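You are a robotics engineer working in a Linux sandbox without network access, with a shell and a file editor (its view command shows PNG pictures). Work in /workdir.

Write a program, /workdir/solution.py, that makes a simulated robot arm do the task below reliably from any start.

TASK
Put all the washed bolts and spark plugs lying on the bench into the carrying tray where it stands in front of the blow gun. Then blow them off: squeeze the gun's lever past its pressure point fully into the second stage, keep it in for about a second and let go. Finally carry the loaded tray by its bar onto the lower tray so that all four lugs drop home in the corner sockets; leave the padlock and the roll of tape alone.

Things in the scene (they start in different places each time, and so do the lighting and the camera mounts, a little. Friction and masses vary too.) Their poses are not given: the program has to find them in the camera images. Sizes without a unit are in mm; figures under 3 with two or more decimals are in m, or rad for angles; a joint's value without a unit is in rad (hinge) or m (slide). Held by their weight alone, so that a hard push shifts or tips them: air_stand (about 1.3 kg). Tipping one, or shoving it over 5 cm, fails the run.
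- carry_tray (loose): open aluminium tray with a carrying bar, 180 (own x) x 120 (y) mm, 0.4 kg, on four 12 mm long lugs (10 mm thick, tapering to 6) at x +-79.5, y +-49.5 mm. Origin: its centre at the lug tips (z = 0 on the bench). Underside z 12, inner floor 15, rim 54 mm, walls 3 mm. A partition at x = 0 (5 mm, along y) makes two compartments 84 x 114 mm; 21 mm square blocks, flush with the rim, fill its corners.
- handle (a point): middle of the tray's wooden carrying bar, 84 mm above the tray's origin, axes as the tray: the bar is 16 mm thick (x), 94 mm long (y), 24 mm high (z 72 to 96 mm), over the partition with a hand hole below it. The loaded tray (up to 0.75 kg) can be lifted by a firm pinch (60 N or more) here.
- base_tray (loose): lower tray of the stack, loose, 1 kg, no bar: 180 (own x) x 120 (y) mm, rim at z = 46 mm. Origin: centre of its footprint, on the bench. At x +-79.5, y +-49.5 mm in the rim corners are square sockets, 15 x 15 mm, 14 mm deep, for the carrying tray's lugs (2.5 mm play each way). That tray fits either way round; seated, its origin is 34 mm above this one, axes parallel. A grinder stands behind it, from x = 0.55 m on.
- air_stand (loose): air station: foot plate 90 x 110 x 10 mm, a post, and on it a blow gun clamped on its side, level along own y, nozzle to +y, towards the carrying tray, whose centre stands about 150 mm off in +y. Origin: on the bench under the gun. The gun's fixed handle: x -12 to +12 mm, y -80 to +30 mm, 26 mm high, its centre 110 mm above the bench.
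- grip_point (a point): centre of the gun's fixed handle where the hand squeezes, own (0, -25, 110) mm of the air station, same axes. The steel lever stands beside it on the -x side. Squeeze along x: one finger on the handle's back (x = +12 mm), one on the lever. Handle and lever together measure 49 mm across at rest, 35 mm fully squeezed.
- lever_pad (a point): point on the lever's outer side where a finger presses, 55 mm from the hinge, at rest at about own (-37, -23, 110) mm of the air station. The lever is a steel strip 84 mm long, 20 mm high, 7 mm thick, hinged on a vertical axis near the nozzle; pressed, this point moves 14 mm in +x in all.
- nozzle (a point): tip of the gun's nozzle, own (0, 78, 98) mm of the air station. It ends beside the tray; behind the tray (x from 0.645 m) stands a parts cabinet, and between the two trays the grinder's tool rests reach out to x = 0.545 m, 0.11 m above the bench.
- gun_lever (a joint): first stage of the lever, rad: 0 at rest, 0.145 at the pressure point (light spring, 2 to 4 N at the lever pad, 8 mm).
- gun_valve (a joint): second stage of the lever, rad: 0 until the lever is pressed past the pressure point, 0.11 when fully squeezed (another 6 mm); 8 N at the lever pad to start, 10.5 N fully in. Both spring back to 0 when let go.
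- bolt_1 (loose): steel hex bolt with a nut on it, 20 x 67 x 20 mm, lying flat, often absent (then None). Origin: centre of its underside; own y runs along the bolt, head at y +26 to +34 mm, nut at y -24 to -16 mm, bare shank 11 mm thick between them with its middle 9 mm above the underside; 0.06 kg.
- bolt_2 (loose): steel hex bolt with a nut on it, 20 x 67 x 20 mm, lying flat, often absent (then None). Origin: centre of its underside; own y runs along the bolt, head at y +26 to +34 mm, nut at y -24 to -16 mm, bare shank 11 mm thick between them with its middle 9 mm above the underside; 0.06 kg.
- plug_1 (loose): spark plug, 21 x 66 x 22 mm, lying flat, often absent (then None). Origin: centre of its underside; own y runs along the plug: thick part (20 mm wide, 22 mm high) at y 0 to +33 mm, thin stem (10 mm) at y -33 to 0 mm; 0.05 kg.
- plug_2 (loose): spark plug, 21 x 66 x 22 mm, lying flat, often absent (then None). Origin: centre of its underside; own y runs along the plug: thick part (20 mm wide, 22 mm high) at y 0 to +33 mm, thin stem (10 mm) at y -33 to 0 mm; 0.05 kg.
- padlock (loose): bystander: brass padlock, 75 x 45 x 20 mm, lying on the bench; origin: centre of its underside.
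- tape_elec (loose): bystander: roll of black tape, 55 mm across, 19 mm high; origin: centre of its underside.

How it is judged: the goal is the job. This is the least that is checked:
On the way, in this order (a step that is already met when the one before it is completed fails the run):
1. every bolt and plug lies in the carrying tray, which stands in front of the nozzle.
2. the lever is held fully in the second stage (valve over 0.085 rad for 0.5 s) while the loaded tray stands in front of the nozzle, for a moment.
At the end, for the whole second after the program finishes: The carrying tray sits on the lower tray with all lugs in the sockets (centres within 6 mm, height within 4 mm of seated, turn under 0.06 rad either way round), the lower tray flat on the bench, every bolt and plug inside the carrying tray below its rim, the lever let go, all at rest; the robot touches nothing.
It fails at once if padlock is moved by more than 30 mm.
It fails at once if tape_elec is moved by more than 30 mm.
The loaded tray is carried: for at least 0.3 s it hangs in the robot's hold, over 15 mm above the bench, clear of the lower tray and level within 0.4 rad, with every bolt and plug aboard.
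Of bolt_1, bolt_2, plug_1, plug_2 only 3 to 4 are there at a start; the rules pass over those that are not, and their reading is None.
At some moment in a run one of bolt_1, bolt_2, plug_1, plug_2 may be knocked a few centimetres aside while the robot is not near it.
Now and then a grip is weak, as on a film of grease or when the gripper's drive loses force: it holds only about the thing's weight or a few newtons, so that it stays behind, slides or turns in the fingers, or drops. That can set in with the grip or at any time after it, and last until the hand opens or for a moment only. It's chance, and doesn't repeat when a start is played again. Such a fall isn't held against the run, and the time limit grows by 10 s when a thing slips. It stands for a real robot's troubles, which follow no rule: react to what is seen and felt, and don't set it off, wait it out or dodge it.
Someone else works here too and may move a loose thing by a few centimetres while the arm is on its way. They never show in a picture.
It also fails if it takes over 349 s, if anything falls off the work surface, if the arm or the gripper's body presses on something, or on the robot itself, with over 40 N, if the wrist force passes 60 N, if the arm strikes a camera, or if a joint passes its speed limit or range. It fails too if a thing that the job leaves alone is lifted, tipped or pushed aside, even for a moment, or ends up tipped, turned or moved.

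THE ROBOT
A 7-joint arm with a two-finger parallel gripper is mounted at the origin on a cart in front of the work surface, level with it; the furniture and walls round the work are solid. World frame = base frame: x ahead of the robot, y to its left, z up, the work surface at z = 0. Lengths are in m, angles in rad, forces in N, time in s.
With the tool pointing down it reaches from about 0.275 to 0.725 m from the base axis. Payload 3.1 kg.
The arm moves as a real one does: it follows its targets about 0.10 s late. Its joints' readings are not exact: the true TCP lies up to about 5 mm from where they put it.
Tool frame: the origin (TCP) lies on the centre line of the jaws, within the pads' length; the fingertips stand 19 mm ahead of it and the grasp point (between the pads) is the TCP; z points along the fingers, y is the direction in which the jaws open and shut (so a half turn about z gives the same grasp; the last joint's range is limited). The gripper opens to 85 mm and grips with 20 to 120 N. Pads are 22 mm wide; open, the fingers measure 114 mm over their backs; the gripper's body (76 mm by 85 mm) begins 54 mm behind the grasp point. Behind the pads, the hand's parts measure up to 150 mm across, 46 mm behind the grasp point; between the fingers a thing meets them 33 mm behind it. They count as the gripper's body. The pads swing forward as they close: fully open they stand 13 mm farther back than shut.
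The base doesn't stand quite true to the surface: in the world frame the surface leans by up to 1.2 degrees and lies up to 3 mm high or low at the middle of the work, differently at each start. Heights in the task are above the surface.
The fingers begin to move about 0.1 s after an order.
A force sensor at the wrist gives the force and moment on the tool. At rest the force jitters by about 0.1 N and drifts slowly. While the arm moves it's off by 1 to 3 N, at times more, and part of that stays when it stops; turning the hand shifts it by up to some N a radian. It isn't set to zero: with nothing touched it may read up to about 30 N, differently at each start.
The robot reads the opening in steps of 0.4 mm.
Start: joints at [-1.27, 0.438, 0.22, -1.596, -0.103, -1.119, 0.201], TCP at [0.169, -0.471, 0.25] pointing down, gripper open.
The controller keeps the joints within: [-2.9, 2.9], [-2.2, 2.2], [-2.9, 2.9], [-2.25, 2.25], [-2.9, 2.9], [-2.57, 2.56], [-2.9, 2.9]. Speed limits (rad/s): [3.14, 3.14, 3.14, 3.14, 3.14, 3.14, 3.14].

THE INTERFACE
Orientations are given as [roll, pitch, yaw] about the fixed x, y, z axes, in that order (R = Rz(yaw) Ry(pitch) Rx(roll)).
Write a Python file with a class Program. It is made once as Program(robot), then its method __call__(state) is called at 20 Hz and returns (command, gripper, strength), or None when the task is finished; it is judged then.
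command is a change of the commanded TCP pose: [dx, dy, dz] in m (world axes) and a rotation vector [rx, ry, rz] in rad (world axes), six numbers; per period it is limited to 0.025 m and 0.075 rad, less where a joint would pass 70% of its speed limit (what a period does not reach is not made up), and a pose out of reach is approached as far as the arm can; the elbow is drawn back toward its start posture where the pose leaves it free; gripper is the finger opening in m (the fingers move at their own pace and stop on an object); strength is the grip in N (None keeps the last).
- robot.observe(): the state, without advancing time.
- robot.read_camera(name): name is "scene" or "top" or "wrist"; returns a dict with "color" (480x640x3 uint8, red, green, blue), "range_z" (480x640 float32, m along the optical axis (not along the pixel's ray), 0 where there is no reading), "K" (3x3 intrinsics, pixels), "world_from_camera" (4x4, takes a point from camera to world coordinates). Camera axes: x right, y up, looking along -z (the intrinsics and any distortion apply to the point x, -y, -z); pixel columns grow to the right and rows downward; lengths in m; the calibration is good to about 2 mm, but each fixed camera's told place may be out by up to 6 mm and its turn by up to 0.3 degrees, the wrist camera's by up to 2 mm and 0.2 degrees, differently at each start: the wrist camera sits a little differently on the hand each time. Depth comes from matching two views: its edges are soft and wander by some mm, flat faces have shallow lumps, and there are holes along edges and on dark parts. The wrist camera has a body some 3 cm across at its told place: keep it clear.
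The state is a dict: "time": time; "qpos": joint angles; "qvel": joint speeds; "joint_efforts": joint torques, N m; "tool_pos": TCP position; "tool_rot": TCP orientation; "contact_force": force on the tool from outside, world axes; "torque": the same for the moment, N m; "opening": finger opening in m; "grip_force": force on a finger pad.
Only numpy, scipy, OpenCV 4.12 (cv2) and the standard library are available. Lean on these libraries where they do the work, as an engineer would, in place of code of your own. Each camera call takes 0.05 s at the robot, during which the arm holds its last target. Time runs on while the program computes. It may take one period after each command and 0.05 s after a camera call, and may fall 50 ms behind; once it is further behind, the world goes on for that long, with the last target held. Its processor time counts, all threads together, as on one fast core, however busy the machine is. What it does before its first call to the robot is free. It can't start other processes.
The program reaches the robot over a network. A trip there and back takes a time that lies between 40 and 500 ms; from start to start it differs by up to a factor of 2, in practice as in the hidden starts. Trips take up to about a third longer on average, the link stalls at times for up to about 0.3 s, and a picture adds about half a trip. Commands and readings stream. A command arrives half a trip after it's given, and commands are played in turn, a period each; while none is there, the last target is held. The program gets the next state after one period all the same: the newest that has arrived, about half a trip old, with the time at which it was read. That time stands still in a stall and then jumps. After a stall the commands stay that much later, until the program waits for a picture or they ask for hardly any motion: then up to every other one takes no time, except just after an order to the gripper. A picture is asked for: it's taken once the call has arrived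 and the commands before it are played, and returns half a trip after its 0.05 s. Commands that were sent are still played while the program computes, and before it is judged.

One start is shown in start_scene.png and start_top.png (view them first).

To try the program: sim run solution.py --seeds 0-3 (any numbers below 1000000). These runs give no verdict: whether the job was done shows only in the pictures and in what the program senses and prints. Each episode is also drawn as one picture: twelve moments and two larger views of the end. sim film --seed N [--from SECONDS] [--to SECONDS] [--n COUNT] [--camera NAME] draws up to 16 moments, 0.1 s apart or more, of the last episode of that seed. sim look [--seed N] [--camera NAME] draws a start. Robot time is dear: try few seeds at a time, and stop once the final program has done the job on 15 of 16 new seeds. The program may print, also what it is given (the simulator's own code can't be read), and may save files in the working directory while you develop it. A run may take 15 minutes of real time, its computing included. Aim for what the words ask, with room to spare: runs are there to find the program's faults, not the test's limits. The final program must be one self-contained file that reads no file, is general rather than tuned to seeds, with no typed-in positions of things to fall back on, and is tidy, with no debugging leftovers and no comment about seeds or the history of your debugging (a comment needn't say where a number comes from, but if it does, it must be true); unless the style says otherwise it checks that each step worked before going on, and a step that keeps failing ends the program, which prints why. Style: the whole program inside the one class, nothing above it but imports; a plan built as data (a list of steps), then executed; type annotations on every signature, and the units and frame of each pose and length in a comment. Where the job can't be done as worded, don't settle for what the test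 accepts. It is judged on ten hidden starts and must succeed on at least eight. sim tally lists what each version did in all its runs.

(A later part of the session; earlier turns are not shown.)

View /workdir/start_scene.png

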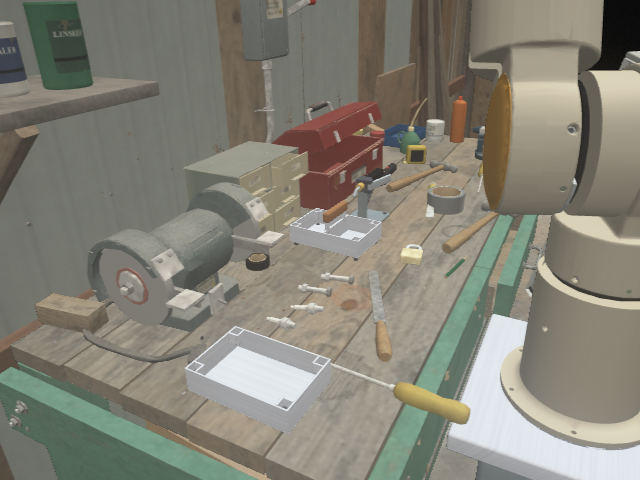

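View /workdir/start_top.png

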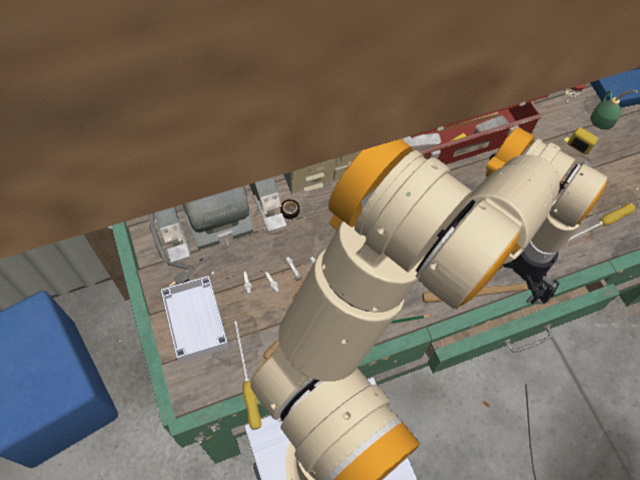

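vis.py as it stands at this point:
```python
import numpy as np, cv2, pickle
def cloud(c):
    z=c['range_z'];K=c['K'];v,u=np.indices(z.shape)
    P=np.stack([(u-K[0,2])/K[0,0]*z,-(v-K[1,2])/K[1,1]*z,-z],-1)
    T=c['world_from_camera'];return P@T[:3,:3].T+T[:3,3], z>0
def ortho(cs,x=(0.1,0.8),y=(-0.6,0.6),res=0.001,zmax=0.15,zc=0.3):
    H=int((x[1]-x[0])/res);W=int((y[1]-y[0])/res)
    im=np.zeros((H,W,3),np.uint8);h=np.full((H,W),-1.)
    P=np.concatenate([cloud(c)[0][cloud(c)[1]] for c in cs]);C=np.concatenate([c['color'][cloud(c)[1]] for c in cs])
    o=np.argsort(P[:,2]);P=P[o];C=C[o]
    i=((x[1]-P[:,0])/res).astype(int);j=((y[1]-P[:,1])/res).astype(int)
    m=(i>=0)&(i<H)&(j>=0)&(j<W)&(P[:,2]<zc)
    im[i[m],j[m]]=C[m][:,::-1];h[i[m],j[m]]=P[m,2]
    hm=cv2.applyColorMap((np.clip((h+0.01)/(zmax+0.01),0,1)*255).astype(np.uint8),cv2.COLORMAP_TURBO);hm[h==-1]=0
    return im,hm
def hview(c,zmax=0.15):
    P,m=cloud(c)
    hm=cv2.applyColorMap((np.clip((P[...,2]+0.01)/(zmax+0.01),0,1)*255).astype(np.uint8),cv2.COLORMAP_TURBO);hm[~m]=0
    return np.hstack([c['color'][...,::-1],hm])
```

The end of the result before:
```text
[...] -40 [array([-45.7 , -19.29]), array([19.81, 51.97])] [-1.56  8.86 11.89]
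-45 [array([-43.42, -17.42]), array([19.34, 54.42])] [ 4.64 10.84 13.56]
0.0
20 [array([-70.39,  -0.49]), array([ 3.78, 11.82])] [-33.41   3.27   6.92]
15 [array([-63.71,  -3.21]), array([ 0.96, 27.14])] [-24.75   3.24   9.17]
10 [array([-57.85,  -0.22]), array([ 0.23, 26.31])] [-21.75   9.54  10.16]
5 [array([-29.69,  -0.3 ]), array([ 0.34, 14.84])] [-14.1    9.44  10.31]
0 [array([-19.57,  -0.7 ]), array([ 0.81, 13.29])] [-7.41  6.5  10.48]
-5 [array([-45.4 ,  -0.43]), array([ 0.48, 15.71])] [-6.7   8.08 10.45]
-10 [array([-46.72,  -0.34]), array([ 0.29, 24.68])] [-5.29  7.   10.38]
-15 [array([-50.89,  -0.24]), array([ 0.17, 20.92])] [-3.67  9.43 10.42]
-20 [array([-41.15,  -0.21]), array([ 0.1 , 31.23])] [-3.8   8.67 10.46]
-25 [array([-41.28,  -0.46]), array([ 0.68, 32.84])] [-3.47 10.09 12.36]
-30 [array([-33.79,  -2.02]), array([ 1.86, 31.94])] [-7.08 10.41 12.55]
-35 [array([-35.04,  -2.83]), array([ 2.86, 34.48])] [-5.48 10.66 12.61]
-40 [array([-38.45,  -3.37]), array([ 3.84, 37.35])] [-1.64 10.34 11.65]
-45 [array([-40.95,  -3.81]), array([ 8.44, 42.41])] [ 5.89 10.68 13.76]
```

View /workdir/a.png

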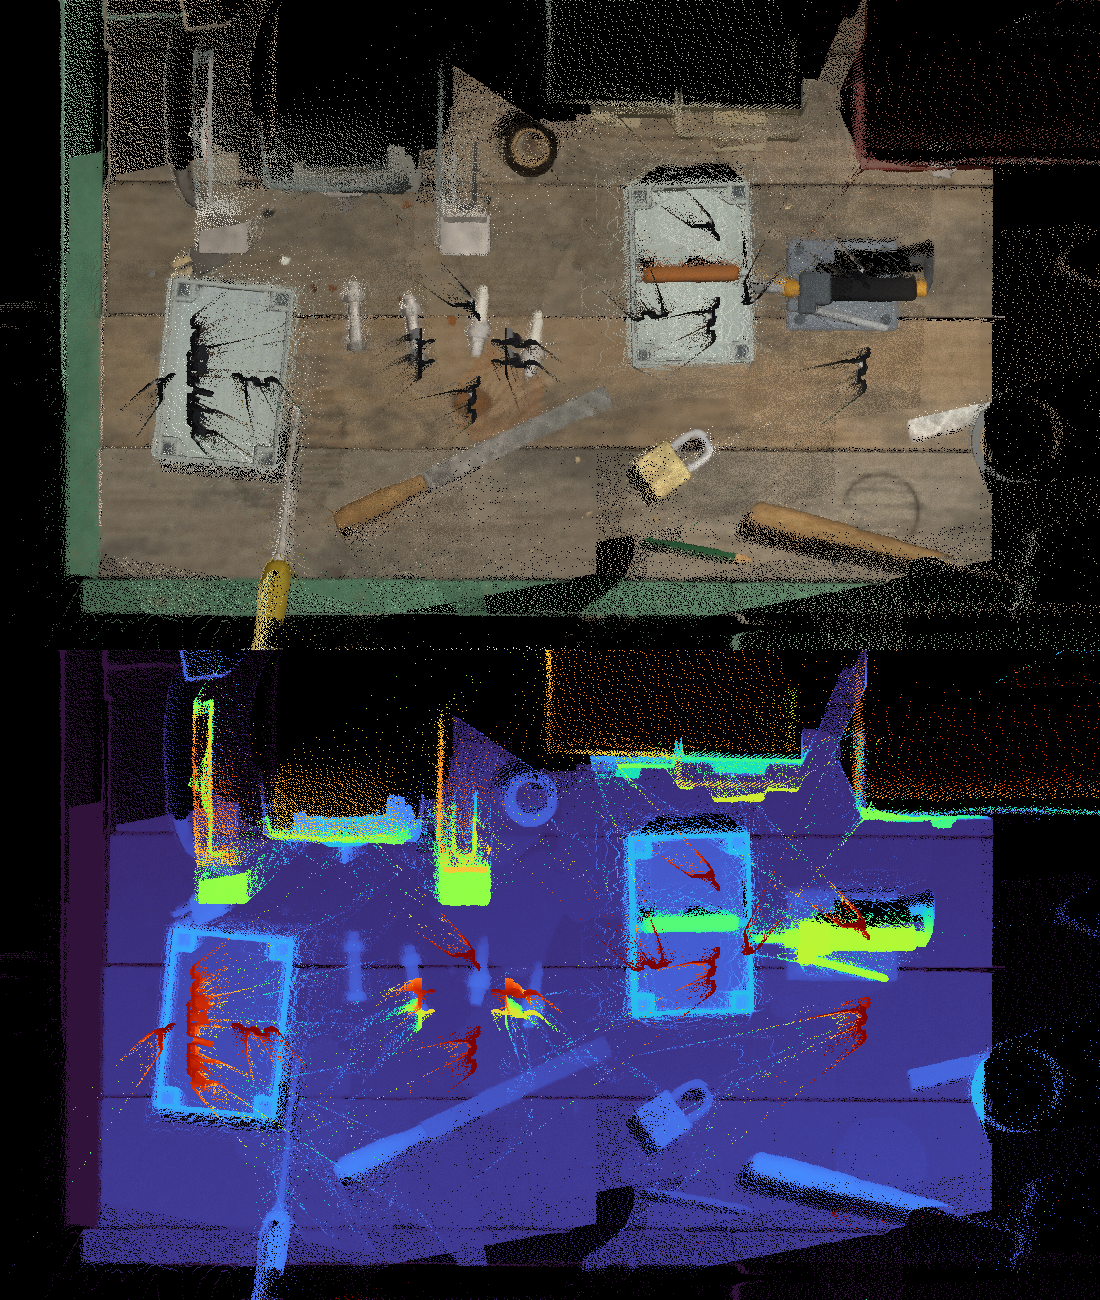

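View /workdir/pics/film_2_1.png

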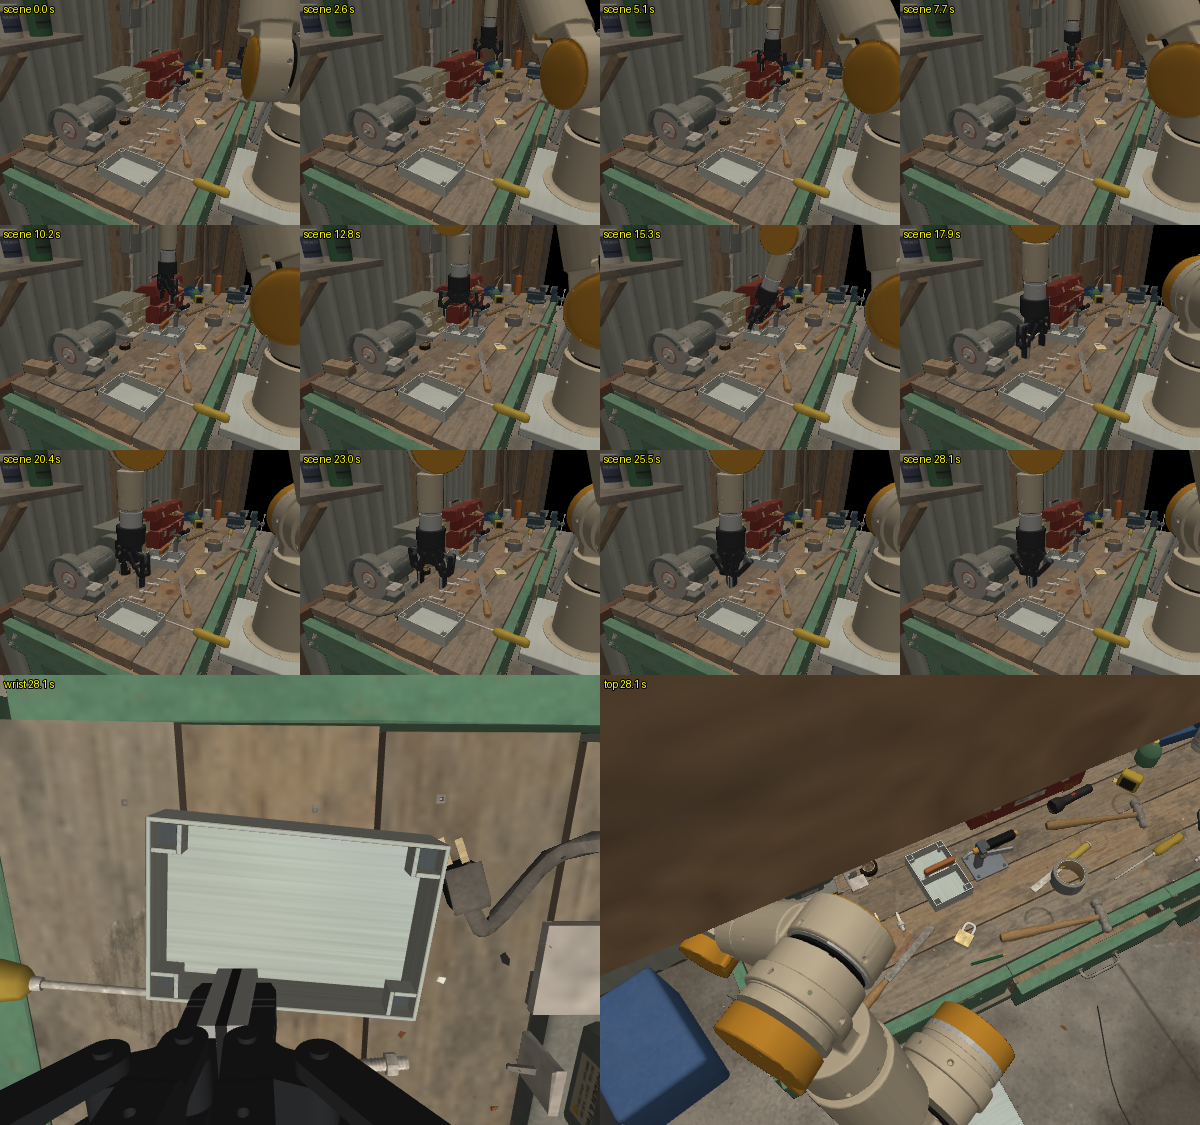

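```bash
cd /workdir; cat > t1.py <<'E'
from vis import *
from scipy.optimize import least_squares
from scipy.spatial.transform import Rotation as Ro
np.set_printoptions(precision=2,suppress=True,linewidth=220)
log,p=pickle.load(open('d/e1.pkl','rb'))
def lev(c):
    P,m=cloud(c);P=P[m];Q=P[::7];Q=Q[(abs(Q[:,2])<.02)&(Q[:,0]>.24)&(Q[:,1]<.29)&(Q[:,1]>-.7)];A=np.c_[Q[:,:2]-[.48,-.15],np.ones(len(Q))];k=np.ones(len(Q),bool)
    for t in (.008,.004,.002,.0015,.0015):
        w=np.linalg.lstsq(A[k],Q[k,2],rcond=None)[0];k=abs(A@w-Q[:,2])<t
    print(c['n'],c['st']['tool_pos'],w*1e3,'z under tcp',1e3*(w@np.r_[c['st']['tool_pos'][:2]-[.48,-.15],1]),(A@w-Q[:,2])[k].std()*1e3)
    P[:,2]-=(P[:,:2]-[.48,-.15])@w[:2]+w[2];return P
L=[lev(c) for c in p[:12]]
P=L[7]
for c in ((.475,-.079),(.47,-.011)):
    Q=P[(abs(P[:,0]-c[0])<.05)&(abs(P[:,1]-c[1])<.02)&(P[:,2]>.007)&(P[:,2]<.03)]*1e3
    m=Q[:,:2].mean(0);V=np.linalg.svd(Q[:,:2]-m,full_matrices=False)[2];U=(Q[:,:2]-m)@V.T;U[:,0]-=(U[:,0].max()+U[:,0].min())/2
    for a in range(-34,34,3):
        k=(U[:,0]>a)&(U[:,0]<a+3)
        if k.any():print(a,round(np.ptp(U[k,1]),1),round(np.percentile(Q[k,2],95),1),end=' | ')
    print()
S=np.vstack(L[:1]+L[3:7])
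for y0,y1 in((-.1,-.03),(-.02,.13),(.14,.21),(-.27,-.15),(-.41,-.27),(-.6,-.45)):
    print(y0,y1,[(x,int(np.percentile(np.r_[0,S[(S[:,1]>y0)&(S[:,1]<y1)&(abs(S[:,0]-x/1e3-.005)<.005)&(S[:,2]<.35),2]],99.5)*1e3)) for x in range(540,720,10)])
im=np.full((1100,1300,3),255,np.uint8)
def plot(u,v,ox,oy,s):
    for a,b in zip(u,v): cv2.circle(im,(int(ox+a*s*1e3),int(oy-b*s*1e3)),1,(0,0,0),-1)
P=L[3];k=(abs(P[:,1]+.29)<.002)&(P[:,2]<.11);plot(P[k,0]-.42,P[k,2],0,330,3)
k=(abs(P[:,0]-.48)<.002)&(P[:,2]<.11)&(P[:,1]>-.39);plot(P[k,1]+.39,P[k,2],700,330,3)
P=L[2];k=(P[:,2]>.105)&(P[:,2]<.135)&(P[:,0]<.6);plot(P[k,1]+.56,P[k,0]-.45,0,750,3)
k=(abs(P[:,0]-.512)<.004)&(P[:,2]<.135);plot(P[k,1]+.56,P[k,2],650,800,3)
k=(abs(P[:,1]+.47)<.004)&(P[:,2]<.135)&(P[:,2]>.08);plot(P[k,0]-.45,P[k,2]-.08,0,1090,6)
cv2.imwrite('a.png',im)
# kinematics
q=np.array([l[0]['qpos'] for l in log]);X=np.array([l[0]['tool_pos'] for l in log]);Z=Ro.from_euler('xyz',[l[0]['tool_rot'] for l in log]).as_matrix()[:,:,2]
def f(w): 
    W=X-Z*w[3]-[0,0,w[0]];return np.linalg.norm(W,axis=1)-np.sqrt(w[1]**2+w[2]**2+2*w[1]*w[2]*np.cos(q[:,3]))
r=least_squares(f,[.35,.42,.38,.35]);print(r.x*1e3,abs(r.fun).max())
E
python3 t1.py
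```

View /workdir/a.png

```text
scene [ 0.17 -0.47  0.24] [-14.3    0.42  -5.41] z under tcp -1.0813093604551838 0.7982326493337135
wrist [ 0.48 -0.45  0.26] [-18.03  -2.43   0.81] z under tcp 1.521513969839493 0.7274198419941666
wrist [ 0.48 -0.45  0.19] [-18.81  -2.96   0.57] z under tcp 1.4646856054217716 0.7091371415356834
wrist [ 0.53 -0.3   0.23] [-13.34   0.26   1.47] z under tcp 0.7536115262704973 0.7445434951149654
wrist [ 0.5  -0.3   0.26] [-11.03  -1.96   1.09] z under tcp 1.165655990187142 0.7686617289189578
wrist [ 0.45 -0.06  0.23] [-11.75  -4.69   1.29] z under tcp 1.218140474710264 0.758749858771694
wrist [ 0.46 -0.06  0.19] [-13.08  -4.53   0.63] z under tcp 0.4815552382477689 0.7731209429585465
wrist [ 0.44 -0.06  0.1 ] [-12.15  -5.28   0.82] z under tcp 0.8350794741350192 0.7815419319472215
wrist [0.41 0.2  0.21] [-17.04  -0.04   0.24] z under tcp 1.4148702753798827 0.7020035258036997
wrist [0.41 0.2  0.19] [-16.03  -5.23   1.88] z under tcp 1.16813121061884 0.6909076492591462
top [0.41 0.2  0.19] [-15.02   2.92  -3.64] z under tcp -1.593616282281995 0.8516387680673668
scene [0.41 0.2  0.19] [-14.04   1.27  -5.65] z under tcp -4.235458561095566 0.7896122386297975
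-34 4.3 9.5 | -31 4.4 10.2 | -28 7.5 11.2 | -25 9.3 12.6 | -22 8.7 12.9 | -19 8.5 13.3 | -16 8.8 13.8 | -13 9.5 14.1 | -10 9.9 14.8 | -7 9.1 15.2 | -4 12.6 17.1 | -1 13.3 18.0 | 2 16.1 21.1 | 5 20.4 22.1 | 8 20.8 22.4 | 11 21.0 22.6 | 14 20.5 20.4 | 17 14.1 19.9 | 20 11.3 18.9 | 23 10.7 19.2 | 26 10.7 19.6 | 29 10.5 19.6 | 32 9.8 11.1 | 
-34 10.4 14.8 | -31 17.4 17.2 | -28 18.7 18.6 | -25 19.2 18.6 | -22 18.4 18.2 | -19 9.7 15.3 | -16 11.0 15.5 | -13 11.3 15.7 | -10 11.3 15.6 | -7 11.4 15.9 | -4 11.8 16.1 | -1 11.4 15.9 | 2 12.1 16.6 | 5 11.2 16.7 | 8 12.5 16.7 | 11 12.4 16.8 | 14 11.8 16.8 | 17 11.6 16.8 | 20 18.4 20.1 | 23 36.7 20.8 | 26 37.2 20.4 | 29 18.7 15.0 | 32 0.0 28.4 | 
-0.1 -0.03 [(540, 115), (550, 115), (560, 115), (570, 158), (580, 163), (590, 178), (600, 181), (610, 184), (620, 189), (630, 195), (640, 198), (650, 200), (660, 201), (670, 201), (680, 200), (690, 198), (700, 194), (710, 190)]
-0.02 0.13 [(540, 2), (550, 4), (560, 1), (570, 4), (580, 31), (590, 32), (600, 129), (610, 155), (620, 166), (630, 172), (640, 177), (650, 180), (660, 181), (670, 181), (680, 178), (690, 175), (700, 169), (710, 165)]
0.14 0.21 [(540, 114), (550, 115), (560, 115), (570, 115), (580, 168), (590, 181), (600, 183), (610, 185), (620, 191), (630, 196), (640, 201), (650, 203), (660, 204), (670, 204), (680, 202), (690, 199), (700, 194), (710, 189)]
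-0.27 -0.15 [(540, 54), (550, 54), (560, 54), (570, 53), (580, 54), (590, 54), (600, 54), (610, 54), (620, 44), (630, 29), (640, 19), (650, 45), (660, 107), (670, 116), (680, 116), (690, 181), (700, 192), (710, 192)]
-0.41 -0.27 [(540, 214), (550, 231), (560, 280), (570, 268), (580, 250), (590, 217), (600, 55), (610, 55), (620, 47), (630, 30), (640, 139), (650, 139), (660, 179), (670, 164), (680, 106), (690, 166), (700, 191), (710, 191)]
-0.6 -0.45 [(540, 83), (550, 52), (560, 42), (570, 26), (580, 5), (590, 1), (600, 3), (610, 88), (620, 112), (630, 107), (640, 179), (650, 203), (660, 218), (670, 221), (680, 221), (690, 221), (700, 220), (710, 220)]
[497.86 402.83 348.09 376.31] 0.03650181533107638
```

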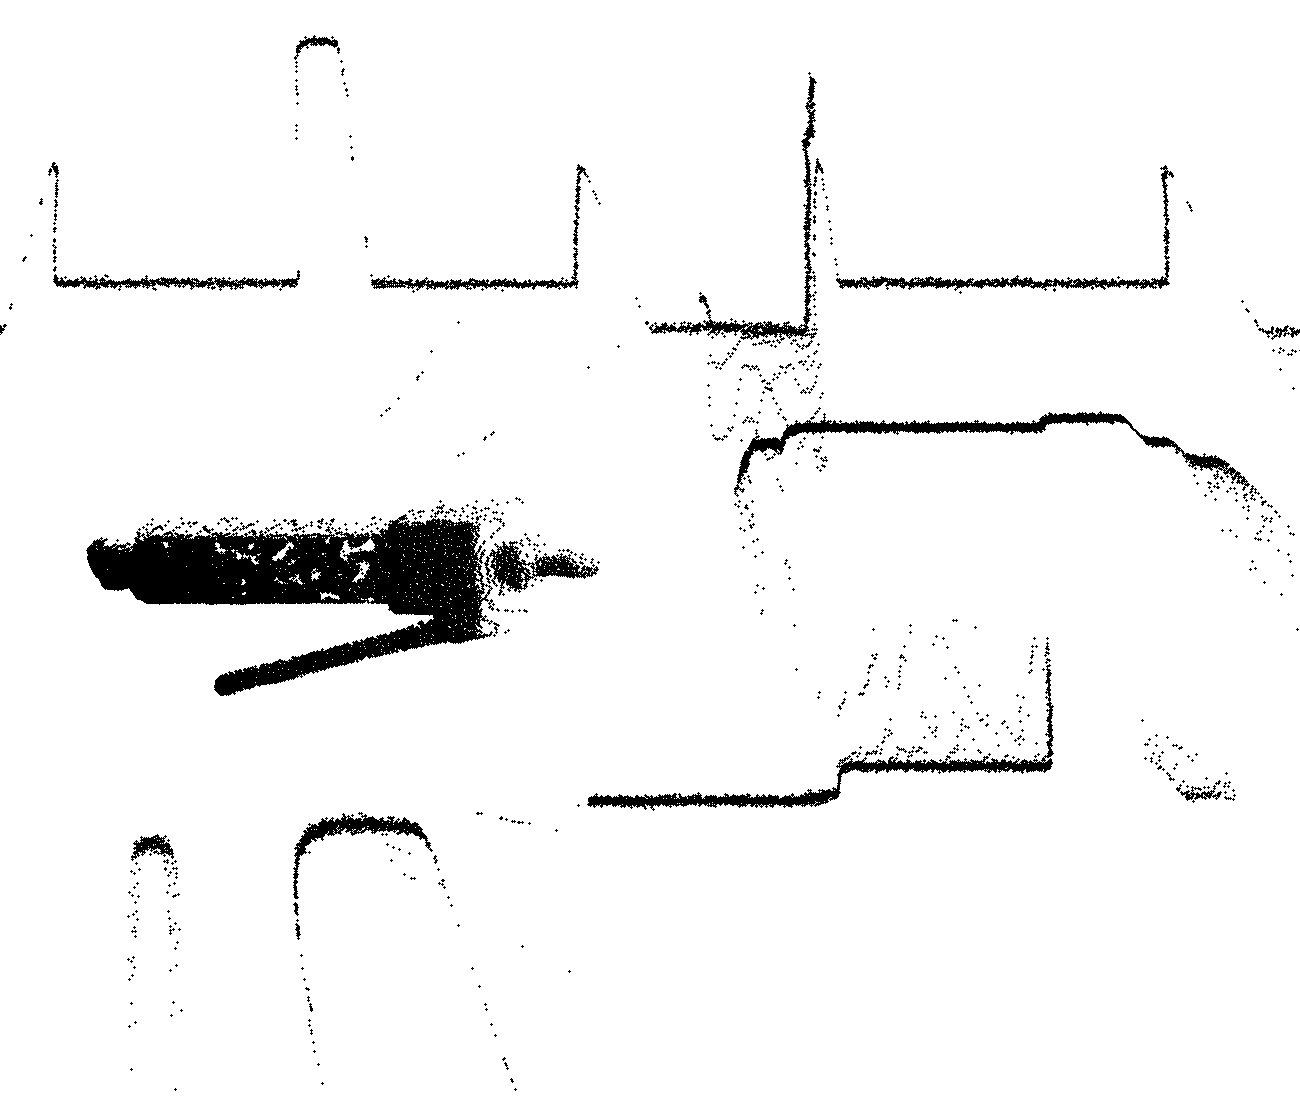

